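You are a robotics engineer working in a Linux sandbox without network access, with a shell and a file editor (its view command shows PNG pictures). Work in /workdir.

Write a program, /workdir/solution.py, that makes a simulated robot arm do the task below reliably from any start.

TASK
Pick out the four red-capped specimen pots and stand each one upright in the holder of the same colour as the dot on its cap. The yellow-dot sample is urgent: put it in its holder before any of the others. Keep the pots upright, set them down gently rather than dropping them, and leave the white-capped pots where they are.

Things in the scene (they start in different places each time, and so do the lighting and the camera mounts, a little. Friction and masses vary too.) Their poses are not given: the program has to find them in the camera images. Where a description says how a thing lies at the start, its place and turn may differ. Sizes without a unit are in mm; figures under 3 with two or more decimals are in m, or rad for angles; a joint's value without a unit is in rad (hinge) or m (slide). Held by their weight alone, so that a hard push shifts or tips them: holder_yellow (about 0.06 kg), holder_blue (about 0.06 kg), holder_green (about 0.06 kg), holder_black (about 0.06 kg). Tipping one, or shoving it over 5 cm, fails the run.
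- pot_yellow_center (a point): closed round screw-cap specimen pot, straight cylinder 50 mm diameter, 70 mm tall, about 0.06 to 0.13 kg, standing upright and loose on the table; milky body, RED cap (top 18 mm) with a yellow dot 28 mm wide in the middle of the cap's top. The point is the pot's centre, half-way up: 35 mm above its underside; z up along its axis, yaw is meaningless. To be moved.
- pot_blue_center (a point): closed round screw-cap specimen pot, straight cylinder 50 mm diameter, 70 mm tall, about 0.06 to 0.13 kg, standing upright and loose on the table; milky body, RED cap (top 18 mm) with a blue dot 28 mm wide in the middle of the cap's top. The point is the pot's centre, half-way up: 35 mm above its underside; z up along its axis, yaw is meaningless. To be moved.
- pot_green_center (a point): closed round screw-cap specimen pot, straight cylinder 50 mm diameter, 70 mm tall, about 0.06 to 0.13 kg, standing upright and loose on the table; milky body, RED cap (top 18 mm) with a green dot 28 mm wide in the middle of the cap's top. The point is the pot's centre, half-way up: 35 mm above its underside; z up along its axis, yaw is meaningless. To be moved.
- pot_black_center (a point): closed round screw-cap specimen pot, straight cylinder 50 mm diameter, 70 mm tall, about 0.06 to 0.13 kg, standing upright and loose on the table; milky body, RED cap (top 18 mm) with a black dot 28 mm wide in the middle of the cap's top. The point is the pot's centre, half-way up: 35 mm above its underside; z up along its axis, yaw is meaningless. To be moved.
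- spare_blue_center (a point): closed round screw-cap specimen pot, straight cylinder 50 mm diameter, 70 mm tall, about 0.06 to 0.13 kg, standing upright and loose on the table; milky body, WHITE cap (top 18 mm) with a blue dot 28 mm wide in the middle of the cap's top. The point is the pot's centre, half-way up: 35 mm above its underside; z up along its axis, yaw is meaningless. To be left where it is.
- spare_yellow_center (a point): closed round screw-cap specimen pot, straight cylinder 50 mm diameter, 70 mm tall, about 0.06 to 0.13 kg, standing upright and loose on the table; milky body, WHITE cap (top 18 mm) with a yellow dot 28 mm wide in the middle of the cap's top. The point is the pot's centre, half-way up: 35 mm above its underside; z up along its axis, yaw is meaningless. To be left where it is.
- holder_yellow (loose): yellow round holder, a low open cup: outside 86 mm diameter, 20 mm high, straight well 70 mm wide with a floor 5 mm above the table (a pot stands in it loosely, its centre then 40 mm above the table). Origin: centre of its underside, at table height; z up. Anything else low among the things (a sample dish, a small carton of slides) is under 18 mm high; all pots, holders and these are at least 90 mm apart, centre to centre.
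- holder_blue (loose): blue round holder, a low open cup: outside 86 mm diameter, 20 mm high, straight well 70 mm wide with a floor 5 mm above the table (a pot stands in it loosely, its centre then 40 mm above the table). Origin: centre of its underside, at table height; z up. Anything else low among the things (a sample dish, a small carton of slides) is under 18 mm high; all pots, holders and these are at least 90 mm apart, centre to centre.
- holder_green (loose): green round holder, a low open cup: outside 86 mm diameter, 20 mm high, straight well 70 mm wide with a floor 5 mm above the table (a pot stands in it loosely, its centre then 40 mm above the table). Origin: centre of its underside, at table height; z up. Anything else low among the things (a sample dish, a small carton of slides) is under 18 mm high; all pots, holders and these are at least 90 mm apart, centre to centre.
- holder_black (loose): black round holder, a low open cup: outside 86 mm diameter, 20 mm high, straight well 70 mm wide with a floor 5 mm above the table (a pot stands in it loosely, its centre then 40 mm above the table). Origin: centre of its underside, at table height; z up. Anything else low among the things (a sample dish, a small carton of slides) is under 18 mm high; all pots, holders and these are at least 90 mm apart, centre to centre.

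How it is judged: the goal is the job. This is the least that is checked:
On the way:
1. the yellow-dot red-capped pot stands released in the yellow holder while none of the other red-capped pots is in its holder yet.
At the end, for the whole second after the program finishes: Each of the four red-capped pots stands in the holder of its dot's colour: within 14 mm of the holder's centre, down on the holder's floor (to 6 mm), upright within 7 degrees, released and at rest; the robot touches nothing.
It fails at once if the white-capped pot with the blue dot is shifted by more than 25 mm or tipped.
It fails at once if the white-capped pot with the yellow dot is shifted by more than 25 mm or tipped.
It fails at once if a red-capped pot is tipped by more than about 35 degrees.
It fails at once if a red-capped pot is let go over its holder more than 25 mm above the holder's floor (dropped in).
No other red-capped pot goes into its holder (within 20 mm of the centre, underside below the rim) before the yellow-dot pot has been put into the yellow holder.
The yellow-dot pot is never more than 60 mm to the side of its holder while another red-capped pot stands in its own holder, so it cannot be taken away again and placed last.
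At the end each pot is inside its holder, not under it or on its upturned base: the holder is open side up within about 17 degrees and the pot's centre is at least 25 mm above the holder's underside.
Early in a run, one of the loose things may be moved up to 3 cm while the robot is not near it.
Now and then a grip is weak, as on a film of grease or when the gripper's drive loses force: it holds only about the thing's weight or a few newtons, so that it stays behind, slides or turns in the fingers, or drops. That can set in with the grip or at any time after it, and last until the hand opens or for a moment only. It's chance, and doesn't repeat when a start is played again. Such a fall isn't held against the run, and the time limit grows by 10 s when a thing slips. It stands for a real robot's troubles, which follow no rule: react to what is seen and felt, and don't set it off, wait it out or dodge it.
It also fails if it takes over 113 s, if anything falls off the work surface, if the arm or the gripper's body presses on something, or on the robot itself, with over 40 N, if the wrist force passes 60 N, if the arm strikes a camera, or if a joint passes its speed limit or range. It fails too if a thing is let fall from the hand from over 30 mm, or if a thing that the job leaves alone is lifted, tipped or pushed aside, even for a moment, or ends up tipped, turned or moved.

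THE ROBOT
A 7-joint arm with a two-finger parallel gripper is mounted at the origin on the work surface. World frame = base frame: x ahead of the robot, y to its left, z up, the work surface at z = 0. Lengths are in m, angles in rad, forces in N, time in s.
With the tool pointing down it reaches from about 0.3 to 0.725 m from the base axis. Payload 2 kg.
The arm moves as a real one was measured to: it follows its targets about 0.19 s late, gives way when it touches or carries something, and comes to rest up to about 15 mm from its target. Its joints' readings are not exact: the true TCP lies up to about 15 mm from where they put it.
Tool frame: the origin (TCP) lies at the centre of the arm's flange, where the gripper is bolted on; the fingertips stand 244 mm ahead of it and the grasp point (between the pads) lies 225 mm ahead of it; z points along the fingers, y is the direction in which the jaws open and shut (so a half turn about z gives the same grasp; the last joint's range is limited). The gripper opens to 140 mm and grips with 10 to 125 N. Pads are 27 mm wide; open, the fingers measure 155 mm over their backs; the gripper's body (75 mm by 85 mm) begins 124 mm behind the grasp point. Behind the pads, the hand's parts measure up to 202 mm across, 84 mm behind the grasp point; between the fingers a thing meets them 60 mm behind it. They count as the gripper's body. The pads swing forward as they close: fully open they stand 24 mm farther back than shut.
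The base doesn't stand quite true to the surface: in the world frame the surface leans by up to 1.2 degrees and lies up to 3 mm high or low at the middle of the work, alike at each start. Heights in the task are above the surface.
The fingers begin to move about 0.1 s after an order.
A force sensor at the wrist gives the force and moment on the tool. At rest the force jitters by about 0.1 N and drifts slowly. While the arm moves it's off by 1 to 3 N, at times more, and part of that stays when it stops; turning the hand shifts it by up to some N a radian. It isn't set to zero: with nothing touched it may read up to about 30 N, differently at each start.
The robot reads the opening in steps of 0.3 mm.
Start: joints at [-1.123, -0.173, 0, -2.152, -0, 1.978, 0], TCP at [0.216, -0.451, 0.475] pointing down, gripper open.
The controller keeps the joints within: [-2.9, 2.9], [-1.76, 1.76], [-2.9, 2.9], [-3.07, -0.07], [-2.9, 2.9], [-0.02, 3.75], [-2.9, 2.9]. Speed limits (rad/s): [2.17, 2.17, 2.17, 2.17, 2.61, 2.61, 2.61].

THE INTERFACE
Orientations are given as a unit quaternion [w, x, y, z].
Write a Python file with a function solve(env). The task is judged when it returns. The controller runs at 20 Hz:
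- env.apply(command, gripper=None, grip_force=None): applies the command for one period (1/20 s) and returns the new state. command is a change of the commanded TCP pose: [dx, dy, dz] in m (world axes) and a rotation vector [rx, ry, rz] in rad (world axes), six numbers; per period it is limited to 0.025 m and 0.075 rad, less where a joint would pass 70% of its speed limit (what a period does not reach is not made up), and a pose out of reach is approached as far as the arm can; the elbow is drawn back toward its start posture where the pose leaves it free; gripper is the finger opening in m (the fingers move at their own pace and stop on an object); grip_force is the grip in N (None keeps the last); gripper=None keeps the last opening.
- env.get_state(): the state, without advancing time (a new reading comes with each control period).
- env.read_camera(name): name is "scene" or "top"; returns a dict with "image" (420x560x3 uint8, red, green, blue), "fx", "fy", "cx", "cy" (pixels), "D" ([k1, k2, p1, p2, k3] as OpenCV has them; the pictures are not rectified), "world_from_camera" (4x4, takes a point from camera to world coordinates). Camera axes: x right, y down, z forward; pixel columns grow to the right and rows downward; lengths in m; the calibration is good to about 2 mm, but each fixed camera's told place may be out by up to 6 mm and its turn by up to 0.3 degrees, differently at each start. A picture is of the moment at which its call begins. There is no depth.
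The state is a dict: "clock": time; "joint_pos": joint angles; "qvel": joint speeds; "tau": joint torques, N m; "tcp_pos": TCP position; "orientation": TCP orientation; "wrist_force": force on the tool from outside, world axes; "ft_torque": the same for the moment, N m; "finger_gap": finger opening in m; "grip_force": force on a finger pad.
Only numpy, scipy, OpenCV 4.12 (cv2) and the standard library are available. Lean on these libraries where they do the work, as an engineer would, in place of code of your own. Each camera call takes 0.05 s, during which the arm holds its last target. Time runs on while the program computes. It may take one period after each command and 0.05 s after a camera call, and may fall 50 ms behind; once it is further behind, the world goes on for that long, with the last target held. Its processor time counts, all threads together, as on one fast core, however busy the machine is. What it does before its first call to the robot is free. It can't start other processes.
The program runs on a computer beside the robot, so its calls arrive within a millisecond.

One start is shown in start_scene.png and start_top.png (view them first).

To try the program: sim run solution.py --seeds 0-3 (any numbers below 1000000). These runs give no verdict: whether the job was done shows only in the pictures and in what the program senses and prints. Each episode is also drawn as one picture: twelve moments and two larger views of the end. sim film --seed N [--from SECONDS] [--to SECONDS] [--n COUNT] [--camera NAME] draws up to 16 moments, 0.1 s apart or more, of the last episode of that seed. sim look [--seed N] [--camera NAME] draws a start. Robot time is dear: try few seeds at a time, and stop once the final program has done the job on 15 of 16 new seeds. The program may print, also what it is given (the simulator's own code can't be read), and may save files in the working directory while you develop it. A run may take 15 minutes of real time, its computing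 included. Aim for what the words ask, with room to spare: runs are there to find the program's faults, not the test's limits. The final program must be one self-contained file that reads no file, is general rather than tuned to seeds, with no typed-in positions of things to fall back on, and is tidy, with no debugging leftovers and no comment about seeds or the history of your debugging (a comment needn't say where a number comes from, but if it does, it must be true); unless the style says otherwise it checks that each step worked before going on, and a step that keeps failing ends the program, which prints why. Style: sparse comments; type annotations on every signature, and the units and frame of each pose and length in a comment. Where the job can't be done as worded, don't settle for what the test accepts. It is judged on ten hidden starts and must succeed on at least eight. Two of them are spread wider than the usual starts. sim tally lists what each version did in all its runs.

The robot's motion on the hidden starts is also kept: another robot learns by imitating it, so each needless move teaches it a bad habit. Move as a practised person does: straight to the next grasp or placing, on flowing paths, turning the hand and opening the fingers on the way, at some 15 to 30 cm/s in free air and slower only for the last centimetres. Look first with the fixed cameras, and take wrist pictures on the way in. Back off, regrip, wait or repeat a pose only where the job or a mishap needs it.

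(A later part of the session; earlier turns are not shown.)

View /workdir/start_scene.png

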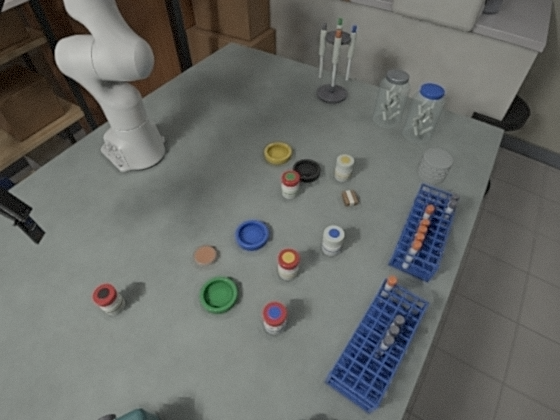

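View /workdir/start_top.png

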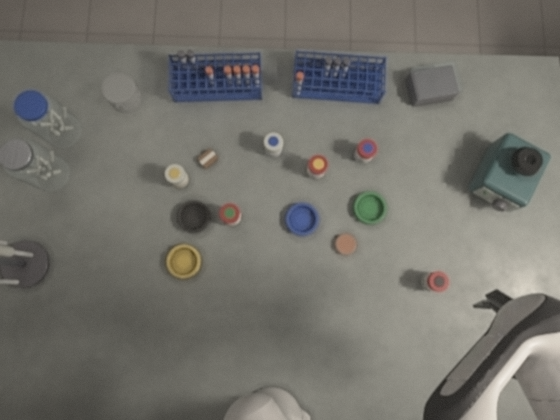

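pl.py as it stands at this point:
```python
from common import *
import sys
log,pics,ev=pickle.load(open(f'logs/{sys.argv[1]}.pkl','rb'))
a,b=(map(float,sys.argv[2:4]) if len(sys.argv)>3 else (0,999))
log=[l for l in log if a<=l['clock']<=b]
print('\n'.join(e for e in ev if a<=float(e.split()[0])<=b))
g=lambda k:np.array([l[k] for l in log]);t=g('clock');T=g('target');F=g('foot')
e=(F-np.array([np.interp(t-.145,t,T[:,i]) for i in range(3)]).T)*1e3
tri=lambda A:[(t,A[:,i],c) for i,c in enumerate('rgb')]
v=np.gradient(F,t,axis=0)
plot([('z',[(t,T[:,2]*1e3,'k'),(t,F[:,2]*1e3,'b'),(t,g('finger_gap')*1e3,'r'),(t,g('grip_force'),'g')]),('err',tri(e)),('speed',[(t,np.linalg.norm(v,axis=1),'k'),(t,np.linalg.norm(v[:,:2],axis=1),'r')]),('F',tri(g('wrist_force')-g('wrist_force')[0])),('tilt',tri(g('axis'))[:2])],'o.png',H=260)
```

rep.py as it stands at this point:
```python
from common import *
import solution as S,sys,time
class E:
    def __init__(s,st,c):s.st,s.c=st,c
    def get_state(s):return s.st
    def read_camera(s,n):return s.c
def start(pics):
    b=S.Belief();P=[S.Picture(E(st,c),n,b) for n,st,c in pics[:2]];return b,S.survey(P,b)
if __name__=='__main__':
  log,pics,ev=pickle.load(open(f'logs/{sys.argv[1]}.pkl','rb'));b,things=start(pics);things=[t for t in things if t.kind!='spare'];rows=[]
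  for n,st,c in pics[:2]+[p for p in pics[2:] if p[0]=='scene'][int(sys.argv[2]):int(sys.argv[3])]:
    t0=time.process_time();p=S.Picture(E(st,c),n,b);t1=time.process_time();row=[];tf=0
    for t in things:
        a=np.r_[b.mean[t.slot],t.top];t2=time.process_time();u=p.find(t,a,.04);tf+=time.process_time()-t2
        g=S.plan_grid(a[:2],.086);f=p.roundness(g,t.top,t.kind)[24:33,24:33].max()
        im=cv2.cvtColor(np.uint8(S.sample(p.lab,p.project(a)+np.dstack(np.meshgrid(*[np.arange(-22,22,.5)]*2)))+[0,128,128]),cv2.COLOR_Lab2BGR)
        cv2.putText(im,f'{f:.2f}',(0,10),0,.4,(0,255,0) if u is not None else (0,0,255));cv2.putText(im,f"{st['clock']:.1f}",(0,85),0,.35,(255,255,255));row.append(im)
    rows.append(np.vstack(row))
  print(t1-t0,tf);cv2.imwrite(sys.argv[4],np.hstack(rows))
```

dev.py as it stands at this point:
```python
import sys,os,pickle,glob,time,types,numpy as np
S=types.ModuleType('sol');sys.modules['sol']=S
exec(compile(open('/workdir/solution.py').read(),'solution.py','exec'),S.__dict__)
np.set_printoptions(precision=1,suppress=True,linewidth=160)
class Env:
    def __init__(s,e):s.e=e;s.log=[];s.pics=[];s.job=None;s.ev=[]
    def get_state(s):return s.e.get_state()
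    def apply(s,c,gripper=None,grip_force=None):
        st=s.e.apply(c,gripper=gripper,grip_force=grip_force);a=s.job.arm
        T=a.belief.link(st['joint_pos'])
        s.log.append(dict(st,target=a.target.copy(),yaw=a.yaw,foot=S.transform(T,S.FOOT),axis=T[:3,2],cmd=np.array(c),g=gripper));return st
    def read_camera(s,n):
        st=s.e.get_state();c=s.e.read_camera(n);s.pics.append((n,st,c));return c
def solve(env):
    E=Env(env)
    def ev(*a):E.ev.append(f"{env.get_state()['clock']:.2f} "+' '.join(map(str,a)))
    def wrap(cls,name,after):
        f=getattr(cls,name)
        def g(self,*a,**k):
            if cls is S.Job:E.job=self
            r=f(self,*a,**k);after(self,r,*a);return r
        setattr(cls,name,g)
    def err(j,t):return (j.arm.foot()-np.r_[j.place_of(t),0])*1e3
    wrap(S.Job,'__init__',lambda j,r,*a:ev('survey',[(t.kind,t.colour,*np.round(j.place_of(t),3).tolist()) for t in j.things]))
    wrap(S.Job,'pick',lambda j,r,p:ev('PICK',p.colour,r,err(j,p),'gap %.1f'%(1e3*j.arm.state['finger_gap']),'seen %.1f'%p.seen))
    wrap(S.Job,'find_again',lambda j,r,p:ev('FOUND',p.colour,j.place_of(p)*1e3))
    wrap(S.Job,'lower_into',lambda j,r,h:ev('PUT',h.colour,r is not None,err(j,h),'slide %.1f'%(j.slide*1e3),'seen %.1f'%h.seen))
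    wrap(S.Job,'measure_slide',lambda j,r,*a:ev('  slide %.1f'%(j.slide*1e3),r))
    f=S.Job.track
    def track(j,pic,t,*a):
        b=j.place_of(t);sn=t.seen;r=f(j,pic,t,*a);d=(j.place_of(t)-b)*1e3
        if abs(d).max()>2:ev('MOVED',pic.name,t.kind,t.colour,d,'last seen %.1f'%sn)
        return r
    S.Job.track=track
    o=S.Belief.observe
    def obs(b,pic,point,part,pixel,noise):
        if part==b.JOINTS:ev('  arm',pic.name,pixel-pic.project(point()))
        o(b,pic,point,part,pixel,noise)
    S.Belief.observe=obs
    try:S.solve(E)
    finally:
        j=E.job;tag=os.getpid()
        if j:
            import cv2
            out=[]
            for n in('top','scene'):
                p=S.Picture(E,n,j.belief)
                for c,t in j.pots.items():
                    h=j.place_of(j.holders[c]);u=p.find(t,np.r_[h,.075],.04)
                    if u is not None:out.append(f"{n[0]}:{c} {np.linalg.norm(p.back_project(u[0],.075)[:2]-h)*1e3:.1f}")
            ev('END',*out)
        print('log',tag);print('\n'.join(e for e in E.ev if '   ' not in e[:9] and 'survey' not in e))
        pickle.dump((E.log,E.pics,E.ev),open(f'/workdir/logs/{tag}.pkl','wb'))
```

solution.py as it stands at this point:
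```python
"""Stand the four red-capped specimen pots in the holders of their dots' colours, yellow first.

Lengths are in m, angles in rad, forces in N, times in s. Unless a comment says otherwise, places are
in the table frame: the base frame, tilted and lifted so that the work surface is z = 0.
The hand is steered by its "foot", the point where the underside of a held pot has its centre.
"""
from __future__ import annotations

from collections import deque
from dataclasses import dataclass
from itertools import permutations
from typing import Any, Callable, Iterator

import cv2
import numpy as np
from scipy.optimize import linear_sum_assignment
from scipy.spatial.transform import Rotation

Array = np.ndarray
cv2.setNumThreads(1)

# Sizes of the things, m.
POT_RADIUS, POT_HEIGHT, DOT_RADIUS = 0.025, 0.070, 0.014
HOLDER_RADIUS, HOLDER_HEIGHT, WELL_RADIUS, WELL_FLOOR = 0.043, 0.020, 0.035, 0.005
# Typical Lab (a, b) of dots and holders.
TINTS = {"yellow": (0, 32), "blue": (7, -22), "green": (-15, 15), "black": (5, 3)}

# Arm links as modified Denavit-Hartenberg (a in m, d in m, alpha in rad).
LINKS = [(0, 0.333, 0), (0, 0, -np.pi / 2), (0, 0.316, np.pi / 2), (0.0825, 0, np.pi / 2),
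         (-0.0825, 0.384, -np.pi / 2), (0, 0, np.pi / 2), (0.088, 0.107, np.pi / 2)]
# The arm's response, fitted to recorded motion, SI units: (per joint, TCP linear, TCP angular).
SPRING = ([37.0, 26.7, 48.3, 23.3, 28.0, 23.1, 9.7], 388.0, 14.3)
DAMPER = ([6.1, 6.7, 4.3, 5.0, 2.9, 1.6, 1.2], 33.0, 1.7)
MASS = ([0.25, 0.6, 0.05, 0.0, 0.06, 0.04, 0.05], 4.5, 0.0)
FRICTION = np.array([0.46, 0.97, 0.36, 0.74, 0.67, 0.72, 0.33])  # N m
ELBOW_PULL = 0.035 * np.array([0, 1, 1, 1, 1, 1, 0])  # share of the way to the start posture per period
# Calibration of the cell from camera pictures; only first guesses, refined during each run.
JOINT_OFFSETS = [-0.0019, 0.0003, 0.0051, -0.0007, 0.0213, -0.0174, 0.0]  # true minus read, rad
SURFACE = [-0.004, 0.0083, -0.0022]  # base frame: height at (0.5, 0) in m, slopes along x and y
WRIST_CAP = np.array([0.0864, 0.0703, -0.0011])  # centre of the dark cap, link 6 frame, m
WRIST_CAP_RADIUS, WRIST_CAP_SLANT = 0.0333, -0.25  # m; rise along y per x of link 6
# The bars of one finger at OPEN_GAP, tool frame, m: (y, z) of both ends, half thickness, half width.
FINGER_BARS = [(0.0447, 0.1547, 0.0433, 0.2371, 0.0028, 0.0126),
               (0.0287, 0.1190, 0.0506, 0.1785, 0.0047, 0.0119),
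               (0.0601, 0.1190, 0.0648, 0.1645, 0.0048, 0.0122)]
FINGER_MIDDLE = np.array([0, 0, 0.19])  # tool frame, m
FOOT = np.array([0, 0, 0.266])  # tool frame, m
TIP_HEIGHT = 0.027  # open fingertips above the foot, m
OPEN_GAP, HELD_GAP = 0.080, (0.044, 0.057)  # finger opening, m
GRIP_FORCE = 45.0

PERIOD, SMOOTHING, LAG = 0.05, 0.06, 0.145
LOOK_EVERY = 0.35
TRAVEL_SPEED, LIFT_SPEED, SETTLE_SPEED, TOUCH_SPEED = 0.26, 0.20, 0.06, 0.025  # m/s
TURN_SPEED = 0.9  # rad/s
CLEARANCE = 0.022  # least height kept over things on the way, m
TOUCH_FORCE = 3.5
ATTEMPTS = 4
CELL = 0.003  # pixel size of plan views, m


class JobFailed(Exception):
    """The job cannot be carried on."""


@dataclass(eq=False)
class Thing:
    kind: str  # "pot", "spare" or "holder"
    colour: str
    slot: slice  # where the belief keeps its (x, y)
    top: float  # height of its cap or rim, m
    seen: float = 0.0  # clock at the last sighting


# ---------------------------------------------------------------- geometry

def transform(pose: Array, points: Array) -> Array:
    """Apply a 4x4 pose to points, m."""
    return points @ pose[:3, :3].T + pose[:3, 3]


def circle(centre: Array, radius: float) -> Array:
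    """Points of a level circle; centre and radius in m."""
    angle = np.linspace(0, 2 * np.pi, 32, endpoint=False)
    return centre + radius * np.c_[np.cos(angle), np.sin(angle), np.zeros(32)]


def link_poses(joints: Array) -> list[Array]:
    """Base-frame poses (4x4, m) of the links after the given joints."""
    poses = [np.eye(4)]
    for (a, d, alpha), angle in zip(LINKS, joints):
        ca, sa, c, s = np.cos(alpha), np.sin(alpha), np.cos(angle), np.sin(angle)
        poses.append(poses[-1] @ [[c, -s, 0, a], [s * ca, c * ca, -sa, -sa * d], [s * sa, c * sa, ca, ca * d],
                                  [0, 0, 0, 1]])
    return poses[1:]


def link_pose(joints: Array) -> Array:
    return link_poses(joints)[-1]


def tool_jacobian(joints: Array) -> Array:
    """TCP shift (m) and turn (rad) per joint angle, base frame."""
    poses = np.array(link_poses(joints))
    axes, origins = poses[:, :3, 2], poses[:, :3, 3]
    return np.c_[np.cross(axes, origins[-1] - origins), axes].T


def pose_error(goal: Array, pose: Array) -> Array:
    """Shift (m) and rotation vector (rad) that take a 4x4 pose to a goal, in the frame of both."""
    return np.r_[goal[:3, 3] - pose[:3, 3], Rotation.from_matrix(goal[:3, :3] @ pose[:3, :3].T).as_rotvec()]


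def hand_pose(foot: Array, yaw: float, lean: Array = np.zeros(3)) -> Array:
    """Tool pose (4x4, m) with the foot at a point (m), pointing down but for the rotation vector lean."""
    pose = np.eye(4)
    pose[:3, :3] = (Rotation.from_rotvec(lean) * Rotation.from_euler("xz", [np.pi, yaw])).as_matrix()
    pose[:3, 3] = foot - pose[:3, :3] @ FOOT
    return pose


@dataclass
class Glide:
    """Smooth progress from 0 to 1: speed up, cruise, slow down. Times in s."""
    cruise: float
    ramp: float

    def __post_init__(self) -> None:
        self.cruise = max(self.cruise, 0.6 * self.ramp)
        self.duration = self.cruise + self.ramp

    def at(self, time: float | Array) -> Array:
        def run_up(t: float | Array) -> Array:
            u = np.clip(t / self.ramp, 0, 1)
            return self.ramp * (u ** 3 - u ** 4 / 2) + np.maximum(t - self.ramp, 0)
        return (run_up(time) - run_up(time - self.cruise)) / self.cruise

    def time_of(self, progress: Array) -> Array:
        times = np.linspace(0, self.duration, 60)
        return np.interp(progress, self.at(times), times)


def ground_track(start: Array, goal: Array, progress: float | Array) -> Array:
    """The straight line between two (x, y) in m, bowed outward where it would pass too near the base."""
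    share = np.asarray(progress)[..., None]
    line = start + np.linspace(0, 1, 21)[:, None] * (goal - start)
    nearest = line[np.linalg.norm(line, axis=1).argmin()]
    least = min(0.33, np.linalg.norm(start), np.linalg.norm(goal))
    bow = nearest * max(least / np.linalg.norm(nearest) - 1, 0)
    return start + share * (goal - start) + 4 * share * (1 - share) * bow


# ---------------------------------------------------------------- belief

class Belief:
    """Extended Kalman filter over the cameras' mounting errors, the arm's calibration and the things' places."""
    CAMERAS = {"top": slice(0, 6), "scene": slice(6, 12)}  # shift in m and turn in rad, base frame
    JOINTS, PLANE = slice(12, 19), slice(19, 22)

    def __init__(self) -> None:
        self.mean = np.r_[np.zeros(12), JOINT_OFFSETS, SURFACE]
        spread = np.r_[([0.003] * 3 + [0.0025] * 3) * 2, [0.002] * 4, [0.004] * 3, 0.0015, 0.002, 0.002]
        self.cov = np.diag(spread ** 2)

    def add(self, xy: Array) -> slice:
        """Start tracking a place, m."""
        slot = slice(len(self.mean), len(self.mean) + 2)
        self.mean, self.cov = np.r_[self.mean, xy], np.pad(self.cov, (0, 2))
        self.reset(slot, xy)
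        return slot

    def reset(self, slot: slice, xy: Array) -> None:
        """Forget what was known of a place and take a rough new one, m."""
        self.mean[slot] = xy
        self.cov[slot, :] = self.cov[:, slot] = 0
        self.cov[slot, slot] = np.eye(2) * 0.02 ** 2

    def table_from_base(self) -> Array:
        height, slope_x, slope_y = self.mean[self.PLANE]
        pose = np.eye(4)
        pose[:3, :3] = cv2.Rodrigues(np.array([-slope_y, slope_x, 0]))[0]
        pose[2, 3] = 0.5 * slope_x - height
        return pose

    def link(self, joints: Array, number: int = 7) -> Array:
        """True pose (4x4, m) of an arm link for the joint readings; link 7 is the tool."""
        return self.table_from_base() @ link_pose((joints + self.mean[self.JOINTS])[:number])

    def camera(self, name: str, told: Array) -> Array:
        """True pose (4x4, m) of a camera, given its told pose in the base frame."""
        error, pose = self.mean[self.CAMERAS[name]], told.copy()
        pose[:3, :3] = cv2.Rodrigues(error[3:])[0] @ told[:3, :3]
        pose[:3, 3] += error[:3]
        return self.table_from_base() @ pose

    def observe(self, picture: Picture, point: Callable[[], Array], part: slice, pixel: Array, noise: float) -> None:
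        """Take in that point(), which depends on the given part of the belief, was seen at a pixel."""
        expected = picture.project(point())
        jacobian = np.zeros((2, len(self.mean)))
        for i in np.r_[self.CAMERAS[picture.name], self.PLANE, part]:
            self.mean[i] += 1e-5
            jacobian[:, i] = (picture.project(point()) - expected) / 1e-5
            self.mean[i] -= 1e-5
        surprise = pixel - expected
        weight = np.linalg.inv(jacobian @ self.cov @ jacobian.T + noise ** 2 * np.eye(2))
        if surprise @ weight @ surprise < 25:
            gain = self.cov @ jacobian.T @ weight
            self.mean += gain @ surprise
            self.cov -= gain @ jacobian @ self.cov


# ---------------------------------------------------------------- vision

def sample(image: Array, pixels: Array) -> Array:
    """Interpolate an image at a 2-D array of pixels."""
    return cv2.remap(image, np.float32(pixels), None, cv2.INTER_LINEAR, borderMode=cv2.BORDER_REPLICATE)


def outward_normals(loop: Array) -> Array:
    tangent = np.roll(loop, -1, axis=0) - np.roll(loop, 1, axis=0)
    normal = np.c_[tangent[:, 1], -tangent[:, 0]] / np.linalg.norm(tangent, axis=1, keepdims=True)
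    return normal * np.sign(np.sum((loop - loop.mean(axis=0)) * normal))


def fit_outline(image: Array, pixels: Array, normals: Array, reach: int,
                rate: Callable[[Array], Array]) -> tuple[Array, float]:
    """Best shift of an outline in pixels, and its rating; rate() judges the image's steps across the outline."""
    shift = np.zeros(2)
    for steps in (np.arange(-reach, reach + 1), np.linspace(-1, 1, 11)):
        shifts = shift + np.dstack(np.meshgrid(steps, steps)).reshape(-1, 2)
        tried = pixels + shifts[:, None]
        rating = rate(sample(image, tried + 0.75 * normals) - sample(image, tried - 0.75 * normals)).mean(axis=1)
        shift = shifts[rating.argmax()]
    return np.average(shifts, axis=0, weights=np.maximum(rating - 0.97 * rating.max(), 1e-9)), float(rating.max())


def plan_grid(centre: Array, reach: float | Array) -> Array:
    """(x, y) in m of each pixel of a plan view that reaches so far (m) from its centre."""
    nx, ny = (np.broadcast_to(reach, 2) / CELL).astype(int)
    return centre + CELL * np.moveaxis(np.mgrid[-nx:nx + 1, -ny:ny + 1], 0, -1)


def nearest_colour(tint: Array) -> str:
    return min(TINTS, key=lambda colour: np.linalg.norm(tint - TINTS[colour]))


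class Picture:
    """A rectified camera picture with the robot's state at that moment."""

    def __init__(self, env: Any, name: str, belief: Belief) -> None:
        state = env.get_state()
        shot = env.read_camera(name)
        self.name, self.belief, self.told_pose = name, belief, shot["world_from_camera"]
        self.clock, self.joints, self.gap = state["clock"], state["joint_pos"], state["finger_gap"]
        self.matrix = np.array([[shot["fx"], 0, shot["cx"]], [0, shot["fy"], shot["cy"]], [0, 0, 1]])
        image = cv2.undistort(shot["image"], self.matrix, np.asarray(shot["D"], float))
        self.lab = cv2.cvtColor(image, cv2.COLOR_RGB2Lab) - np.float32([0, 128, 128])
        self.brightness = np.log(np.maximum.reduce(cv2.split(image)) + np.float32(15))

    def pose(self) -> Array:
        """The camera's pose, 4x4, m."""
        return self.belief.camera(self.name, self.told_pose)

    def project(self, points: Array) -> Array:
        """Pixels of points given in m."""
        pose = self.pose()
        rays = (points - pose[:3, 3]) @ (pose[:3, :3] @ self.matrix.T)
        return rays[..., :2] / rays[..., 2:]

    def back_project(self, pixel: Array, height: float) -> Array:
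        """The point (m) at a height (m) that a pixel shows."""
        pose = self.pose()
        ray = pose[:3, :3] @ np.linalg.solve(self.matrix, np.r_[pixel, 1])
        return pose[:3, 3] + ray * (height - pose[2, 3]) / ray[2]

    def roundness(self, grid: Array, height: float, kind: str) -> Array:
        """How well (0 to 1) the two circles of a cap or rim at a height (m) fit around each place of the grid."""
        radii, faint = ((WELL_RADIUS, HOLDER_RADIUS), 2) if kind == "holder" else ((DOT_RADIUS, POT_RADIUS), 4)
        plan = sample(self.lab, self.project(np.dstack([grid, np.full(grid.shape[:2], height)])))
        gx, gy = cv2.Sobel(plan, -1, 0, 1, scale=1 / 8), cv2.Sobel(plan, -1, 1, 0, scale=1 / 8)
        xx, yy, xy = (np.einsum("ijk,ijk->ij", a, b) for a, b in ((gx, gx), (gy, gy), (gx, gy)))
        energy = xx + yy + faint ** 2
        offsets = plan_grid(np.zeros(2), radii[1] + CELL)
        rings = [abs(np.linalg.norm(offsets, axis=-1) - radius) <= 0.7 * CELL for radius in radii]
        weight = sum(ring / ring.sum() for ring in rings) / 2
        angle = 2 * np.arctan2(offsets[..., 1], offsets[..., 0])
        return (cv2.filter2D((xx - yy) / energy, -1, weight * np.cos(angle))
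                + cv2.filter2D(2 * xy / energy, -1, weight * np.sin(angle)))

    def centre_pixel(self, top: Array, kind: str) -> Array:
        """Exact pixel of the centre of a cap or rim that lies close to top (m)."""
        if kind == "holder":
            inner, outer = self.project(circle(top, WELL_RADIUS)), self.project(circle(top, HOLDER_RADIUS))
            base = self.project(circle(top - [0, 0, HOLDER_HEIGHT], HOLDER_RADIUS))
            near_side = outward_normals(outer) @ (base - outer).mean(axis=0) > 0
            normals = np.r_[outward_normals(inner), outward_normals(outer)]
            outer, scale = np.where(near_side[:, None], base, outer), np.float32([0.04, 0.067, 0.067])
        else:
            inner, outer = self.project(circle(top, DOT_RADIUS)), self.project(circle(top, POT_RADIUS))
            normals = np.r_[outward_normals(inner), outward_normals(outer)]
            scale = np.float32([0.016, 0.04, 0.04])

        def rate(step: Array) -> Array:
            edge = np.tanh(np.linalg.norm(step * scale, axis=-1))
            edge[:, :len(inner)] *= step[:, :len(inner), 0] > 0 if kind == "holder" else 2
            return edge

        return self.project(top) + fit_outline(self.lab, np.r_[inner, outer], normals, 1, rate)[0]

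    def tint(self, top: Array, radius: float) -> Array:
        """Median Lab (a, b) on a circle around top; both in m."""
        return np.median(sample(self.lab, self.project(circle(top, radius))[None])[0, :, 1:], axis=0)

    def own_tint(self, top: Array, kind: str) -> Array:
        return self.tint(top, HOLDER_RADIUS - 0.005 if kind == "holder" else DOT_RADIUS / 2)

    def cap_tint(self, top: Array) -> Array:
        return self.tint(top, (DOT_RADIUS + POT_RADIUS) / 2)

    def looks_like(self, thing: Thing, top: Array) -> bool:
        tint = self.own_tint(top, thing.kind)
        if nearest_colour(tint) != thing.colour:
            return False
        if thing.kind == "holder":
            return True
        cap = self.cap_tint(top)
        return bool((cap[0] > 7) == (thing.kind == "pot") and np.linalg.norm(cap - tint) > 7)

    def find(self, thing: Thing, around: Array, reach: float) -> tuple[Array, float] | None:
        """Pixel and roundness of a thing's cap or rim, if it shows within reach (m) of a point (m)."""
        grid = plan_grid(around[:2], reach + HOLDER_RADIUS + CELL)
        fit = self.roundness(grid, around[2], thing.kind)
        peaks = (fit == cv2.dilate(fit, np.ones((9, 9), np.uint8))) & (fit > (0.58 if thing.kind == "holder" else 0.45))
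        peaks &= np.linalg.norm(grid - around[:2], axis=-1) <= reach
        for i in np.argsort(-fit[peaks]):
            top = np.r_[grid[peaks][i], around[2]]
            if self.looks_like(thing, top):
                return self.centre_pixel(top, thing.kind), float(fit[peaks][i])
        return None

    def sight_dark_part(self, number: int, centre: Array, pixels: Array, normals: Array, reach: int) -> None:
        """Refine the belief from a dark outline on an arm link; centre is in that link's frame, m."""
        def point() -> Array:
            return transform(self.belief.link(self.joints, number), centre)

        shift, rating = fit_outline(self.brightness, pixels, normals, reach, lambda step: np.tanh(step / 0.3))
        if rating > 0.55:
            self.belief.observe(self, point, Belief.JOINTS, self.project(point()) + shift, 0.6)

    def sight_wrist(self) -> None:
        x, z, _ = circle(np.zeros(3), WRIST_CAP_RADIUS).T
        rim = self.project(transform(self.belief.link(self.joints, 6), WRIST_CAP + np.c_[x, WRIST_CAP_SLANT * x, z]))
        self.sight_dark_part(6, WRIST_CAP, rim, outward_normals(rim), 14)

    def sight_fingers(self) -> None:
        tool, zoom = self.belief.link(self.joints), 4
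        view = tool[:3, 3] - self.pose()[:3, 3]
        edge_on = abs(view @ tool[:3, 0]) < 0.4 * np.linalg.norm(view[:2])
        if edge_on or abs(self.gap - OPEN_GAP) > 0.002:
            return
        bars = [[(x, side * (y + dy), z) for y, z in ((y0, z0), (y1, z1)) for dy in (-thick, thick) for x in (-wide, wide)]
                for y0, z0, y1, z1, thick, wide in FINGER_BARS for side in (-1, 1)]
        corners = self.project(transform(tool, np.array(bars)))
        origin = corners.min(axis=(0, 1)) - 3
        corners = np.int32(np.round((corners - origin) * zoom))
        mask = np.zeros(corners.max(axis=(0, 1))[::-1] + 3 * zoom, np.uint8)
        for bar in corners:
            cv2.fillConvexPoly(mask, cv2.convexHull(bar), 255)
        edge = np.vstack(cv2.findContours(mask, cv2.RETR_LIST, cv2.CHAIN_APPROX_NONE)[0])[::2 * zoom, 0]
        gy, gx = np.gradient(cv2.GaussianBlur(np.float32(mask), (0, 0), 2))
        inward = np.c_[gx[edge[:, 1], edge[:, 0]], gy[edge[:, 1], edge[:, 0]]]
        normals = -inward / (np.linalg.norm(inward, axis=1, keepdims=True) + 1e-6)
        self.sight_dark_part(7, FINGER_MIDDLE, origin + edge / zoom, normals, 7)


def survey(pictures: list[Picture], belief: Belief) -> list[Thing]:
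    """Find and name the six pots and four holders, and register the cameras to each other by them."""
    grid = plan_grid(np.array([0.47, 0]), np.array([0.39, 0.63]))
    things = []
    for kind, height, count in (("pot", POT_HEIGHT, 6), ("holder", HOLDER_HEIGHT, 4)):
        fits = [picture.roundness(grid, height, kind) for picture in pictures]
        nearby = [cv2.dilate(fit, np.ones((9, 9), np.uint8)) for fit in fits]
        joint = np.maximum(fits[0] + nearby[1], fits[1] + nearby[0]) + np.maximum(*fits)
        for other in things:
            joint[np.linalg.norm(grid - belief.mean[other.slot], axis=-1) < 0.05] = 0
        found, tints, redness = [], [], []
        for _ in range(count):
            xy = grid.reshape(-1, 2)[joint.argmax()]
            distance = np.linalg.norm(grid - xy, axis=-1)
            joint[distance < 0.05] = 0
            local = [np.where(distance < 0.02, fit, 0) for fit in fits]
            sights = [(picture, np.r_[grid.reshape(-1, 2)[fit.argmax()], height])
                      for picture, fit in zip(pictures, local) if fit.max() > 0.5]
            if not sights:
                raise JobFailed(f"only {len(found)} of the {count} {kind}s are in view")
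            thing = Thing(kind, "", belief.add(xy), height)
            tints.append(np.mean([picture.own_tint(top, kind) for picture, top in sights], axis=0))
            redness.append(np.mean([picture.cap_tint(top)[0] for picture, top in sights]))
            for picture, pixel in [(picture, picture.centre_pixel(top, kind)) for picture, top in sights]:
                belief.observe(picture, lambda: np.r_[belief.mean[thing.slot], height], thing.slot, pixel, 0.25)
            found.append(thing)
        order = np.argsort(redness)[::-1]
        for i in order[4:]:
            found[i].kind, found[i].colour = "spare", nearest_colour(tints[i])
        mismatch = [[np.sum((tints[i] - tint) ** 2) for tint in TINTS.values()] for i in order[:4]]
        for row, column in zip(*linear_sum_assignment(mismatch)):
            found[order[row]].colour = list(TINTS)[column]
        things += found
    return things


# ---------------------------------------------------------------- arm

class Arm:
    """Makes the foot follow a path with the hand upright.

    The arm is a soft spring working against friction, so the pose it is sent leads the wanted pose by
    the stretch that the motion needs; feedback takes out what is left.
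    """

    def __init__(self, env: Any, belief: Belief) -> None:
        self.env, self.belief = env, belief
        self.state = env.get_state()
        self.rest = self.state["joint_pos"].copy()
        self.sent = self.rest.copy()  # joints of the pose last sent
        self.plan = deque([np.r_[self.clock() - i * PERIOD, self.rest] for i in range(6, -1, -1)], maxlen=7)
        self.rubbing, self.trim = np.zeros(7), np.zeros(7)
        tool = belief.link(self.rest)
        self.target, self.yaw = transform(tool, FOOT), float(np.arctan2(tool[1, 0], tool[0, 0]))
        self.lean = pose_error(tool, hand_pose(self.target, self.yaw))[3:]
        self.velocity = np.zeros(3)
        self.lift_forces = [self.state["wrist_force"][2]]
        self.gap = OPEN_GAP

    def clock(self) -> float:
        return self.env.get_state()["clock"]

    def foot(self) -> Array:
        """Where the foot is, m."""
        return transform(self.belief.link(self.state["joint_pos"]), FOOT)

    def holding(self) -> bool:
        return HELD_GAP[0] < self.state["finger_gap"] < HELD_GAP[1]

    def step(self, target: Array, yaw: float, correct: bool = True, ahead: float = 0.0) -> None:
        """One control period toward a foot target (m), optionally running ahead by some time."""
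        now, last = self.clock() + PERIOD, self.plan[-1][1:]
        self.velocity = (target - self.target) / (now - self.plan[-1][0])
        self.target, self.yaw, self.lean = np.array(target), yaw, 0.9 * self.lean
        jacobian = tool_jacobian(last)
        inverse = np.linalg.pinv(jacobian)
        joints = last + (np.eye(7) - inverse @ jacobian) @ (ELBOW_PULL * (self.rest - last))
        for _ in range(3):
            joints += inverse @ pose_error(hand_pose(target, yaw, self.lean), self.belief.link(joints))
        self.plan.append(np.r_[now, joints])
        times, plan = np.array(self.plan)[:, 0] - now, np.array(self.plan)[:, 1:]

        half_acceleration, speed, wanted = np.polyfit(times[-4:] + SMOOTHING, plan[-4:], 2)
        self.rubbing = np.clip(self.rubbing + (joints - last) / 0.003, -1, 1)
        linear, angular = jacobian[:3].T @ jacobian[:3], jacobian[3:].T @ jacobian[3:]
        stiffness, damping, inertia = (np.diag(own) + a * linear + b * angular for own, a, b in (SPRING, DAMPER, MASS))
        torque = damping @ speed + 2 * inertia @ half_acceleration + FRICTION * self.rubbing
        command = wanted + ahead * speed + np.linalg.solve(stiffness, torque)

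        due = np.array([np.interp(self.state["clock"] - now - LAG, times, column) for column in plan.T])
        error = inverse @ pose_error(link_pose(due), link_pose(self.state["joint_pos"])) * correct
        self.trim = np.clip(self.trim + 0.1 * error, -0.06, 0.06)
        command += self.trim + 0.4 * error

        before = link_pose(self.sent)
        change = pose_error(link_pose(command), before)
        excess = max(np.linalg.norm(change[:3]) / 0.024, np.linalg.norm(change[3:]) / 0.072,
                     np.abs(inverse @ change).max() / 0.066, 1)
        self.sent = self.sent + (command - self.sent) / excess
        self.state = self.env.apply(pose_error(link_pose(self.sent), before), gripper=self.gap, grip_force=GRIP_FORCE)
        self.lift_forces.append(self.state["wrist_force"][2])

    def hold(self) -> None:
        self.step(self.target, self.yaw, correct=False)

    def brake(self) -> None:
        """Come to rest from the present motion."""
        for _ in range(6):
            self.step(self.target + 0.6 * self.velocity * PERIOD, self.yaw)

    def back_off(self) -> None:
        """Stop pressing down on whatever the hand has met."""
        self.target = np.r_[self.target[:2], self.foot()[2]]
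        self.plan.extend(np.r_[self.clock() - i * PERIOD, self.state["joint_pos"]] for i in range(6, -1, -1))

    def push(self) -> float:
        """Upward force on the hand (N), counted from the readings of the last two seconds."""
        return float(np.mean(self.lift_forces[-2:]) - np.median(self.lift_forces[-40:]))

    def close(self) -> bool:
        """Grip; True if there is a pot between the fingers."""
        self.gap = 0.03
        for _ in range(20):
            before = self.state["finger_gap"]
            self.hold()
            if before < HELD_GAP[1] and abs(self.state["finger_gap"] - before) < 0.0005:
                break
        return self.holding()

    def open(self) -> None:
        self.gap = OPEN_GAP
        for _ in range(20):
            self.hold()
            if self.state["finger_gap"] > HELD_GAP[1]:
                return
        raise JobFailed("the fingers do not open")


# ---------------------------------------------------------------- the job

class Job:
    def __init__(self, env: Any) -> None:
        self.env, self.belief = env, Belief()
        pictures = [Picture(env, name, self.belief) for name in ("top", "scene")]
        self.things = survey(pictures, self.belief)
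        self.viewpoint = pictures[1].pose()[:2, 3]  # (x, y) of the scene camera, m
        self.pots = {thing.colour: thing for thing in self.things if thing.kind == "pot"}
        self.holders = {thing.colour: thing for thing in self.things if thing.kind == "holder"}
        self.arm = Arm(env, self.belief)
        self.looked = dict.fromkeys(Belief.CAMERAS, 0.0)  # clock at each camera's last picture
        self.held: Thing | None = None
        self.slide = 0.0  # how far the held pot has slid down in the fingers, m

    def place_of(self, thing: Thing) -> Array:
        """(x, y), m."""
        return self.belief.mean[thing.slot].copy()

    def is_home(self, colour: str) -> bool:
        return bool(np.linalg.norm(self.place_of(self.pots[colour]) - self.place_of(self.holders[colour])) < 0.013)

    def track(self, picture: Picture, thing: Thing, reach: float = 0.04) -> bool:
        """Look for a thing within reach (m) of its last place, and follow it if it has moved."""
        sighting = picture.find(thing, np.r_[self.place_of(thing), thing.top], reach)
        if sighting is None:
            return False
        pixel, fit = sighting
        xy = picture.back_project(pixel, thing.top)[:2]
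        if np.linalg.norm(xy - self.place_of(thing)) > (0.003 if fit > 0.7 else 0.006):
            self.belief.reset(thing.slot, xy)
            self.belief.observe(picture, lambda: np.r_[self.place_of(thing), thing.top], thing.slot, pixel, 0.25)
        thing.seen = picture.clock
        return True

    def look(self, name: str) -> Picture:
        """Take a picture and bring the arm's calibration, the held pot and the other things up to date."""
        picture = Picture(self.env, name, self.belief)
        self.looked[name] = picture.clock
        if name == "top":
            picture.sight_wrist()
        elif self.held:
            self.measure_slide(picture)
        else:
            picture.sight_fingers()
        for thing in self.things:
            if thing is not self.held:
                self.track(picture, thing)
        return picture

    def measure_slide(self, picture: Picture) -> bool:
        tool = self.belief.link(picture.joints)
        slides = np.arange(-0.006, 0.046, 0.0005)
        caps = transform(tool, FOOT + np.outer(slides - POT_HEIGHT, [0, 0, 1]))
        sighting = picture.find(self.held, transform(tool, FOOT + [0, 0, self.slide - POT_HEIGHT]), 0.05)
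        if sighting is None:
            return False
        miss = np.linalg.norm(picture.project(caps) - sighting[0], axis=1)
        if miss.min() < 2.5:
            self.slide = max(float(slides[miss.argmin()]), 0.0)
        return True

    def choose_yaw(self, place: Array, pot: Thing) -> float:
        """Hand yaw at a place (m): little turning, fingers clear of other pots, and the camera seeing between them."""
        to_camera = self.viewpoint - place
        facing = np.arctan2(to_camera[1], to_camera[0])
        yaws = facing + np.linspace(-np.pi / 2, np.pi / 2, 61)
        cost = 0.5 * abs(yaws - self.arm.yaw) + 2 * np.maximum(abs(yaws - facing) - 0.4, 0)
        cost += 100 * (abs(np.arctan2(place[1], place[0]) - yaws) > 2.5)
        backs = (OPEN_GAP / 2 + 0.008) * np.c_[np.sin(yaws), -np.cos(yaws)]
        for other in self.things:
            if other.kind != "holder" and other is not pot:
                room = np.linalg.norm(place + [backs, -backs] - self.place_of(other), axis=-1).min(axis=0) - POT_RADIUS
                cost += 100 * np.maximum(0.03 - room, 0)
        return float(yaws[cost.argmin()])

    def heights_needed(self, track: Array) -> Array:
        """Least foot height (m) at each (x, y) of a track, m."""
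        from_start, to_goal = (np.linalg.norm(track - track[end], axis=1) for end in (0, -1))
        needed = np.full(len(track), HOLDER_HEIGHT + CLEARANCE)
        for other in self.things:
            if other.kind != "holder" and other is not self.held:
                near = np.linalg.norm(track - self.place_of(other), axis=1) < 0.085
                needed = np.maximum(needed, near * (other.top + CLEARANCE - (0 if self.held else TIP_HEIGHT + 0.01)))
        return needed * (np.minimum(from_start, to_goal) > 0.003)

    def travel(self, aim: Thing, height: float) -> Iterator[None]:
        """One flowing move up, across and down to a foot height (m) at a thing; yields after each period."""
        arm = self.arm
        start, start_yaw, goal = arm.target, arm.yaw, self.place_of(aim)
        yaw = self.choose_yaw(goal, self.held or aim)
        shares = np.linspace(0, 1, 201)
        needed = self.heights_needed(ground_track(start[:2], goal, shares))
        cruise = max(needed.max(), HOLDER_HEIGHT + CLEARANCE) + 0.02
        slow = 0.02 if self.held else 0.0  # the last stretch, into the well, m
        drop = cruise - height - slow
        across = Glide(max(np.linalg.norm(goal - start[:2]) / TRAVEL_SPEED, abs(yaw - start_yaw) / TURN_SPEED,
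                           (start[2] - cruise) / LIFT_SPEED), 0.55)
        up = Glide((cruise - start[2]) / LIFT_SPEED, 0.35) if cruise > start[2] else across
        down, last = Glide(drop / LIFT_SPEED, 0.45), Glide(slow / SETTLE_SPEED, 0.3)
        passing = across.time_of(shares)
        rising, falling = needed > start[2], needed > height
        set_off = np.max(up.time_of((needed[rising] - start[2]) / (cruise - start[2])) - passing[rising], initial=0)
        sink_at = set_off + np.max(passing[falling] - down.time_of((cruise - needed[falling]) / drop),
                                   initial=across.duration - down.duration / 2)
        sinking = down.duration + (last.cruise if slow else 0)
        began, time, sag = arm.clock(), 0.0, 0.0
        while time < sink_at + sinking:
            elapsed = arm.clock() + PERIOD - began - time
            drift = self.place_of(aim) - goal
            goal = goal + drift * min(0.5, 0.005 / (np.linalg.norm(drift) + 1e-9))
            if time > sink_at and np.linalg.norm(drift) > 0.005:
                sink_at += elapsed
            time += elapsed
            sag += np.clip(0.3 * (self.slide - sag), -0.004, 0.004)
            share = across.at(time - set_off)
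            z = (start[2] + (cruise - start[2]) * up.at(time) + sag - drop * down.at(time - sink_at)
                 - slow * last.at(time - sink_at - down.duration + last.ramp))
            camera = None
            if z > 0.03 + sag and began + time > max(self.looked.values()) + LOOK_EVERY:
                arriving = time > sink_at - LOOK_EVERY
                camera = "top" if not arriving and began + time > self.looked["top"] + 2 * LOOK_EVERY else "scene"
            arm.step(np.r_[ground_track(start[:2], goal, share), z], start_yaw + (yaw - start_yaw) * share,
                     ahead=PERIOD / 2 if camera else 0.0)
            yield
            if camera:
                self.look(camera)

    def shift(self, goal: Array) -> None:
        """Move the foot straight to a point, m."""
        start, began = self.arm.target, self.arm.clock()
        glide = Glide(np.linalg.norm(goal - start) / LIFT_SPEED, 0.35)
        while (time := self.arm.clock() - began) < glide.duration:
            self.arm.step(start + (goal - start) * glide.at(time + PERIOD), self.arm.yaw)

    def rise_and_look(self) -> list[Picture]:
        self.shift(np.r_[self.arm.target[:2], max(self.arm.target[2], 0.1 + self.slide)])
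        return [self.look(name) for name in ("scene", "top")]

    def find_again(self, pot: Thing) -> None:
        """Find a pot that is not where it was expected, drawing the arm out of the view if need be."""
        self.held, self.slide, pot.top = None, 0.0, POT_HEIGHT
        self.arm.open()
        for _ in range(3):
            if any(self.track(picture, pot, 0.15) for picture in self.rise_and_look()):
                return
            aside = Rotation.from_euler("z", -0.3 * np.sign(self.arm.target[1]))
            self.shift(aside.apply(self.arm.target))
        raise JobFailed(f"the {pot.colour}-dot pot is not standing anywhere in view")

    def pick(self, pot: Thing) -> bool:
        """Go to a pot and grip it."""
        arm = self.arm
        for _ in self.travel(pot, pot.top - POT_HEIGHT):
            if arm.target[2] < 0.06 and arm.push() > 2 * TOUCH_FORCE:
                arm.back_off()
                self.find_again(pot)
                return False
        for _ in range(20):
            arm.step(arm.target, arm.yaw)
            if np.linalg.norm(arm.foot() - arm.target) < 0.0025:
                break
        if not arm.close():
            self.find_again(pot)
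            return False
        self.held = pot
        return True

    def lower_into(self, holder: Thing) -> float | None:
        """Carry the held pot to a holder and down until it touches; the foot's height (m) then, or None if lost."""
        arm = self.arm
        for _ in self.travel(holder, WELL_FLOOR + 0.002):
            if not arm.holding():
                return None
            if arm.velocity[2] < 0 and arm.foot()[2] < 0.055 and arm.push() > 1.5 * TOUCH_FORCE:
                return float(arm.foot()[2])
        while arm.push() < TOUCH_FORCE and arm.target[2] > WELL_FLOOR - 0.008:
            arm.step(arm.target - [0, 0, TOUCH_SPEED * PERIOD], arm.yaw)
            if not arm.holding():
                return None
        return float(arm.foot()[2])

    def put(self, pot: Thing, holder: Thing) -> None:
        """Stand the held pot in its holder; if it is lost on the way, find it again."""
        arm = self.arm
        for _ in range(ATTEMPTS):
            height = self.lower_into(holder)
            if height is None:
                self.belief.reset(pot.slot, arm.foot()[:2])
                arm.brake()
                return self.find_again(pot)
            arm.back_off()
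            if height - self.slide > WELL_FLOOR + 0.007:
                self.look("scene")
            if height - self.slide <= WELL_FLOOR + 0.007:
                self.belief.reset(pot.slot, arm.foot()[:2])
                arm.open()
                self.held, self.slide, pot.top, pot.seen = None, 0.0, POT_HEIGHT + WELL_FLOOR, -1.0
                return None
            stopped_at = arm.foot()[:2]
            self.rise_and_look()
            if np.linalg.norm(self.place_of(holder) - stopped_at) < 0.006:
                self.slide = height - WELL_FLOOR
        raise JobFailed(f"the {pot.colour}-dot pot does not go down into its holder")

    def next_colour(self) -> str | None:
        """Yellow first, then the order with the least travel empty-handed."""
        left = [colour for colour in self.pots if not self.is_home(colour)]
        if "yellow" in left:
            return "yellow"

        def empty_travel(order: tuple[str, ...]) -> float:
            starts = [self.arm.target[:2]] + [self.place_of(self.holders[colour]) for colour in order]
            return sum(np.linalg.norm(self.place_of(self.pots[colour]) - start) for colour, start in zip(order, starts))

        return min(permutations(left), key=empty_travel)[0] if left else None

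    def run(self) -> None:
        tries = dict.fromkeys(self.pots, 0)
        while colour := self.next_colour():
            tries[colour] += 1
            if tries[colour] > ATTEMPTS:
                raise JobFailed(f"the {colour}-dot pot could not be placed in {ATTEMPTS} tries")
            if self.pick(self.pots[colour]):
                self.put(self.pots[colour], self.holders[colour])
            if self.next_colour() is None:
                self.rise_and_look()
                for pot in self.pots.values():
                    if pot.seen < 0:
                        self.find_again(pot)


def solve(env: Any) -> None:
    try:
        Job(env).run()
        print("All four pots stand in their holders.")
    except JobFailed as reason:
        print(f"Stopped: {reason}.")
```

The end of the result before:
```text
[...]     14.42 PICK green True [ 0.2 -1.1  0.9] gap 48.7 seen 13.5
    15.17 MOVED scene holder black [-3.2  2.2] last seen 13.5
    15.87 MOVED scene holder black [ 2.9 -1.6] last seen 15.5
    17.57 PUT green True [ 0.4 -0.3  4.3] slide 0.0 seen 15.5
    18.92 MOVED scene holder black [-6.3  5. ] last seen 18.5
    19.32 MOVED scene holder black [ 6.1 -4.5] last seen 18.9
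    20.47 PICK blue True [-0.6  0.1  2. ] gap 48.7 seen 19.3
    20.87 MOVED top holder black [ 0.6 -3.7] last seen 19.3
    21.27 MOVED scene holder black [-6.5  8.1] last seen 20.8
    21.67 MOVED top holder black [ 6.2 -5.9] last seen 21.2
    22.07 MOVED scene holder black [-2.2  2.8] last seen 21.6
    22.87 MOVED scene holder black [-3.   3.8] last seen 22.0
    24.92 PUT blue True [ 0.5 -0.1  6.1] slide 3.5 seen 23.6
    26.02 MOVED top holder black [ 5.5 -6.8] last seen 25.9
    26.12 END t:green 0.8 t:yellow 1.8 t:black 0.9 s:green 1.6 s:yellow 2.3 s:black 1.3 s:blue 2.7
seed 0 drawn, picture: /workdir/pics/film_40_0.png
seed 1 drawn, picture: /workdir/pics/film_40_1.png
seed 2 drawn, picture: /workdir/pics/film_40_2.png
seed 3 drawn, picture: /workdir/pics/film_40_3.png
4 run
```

```bash
cd /workdir; python3 pl.py 32751 2 13 >/dev/null; python3 - <<'E'
s=open('solution.py').read()
def rep(a,b):
    global s
    assert a in s,a
    s=s.replace(a,b)
rep('''kind: str) -> Array:
        """Exact pixel of the centre of a cap or rim that lies close to top (m)."""''','''kind: str) -> tuple[Array, float]:
        """Exact pixel of the centre of a cap or rim that lies close to top (m), and the share of its edges found."""''')
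rep('''        return self.project(top) + fit_outline(self.lab, np.r_[inner, outer], normals, 1, rate)[0]''','''        shift, rating = fit_outline(self.lab, np.r_[inner, outer], normals, 4 if kind == "holder" else 1, rate)
        return self.project(top) + shift, rating''')
rep("picture.centre_pixel(top, kind))","picture.centre_pixel(top, kind)[0])")
rep("return self.centre_pixel(top, thing.kind), float(fit[peaks][i])","return *self.centre_pixel(top, thing.kind), float(fit[peaks][i])")
open('solution.py','w').write(s)
E
cat > rep2.py <<'E'
from rep import *
rows=[];ims=[]
for tag in sys.argv[1:]:
  log,pics,ev=pickle.load(open(f'logs/{tag}.pkl','rb'));b,things=start(pics)
  pk={};pt={}
  for e in ev:
    w=e.split()
    if w[1]=='PICK':pk.setdefault(w[2],float(w[0])-.5)
    if w[1]=='PUT':pt[w[2]]=float(w[0])-.7
  ref={}
  for n,st,c in pics:
    p=S.Picture(E(st,c),n,b)
    for t in things:
        if st['clock']>{'pot':pk,'holder':pt,'spare':{}}[t.kind].get(t.colour,99):continue
        a=np.r_[b.mean[t.slot],t.top];u=p.find(t,a,.04)
        if u is None:
            if st['clock']<.1:print('not found',tag,n,t.kind,t.colour)
            continue
        d=np.linalg.norm(p.back_project(u[0],t.top)-a)*1e3;r=ref.setdefault((n,t),u[1:])
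        rows.append((t.kind=='holder',d))
        if d>2 and (d<15 or u[1]/r[0]<.85):
            im=cv2.cvtColor(np.uint8(S.sample(p.lab,p.project(a)+np.dstack(np.meshgrid(*[np.arange(-25,25,.4)]*2)))+[0,128,128]),cv2.COLOR_Lab2BGR)
            cv2.putText(im,f'{d:.1f} {tag[-3:]} {st["clock"]:.1f}',(0,10),0,.4,(0,255,0));cv2.putText(im,f"q{u[1]:.2f}/{r[0]:.2f} f{u[2]:.2f}/{r[1]:.2f}",(0,120),0,.33,(255,255,255));ims.append(im)
r=np.array(rows)
for k in(0,1):print(k,(r[:,0]==k).sum(),np.percentile(r[r[:,0]==k,1],[50,80,90,95,99]))
print(len(ims));ims=ims[:96];ims+=[ims[0]*0]*(-len(ims)%12);cv2.imwrite('o2.png',np.vstack([np.hstack(ims[i:i+12]) for i in range(0,len(ims),12)]))
E
python3 rep2.py 32751 32753 32754 32759; sim film --seed 0 --from 3.6 --to 5.1 --n 16
```

View /workdir/o.png

View /workdir/o2.png

```text
0 708 [ 0.4023  0.8408  1.3194 16.1386 28.8374]
1 435 [0.3082 0.6876 0.8905 1.054  2.7703]
19
picture: /workdir/pics/part_0_0.png
```

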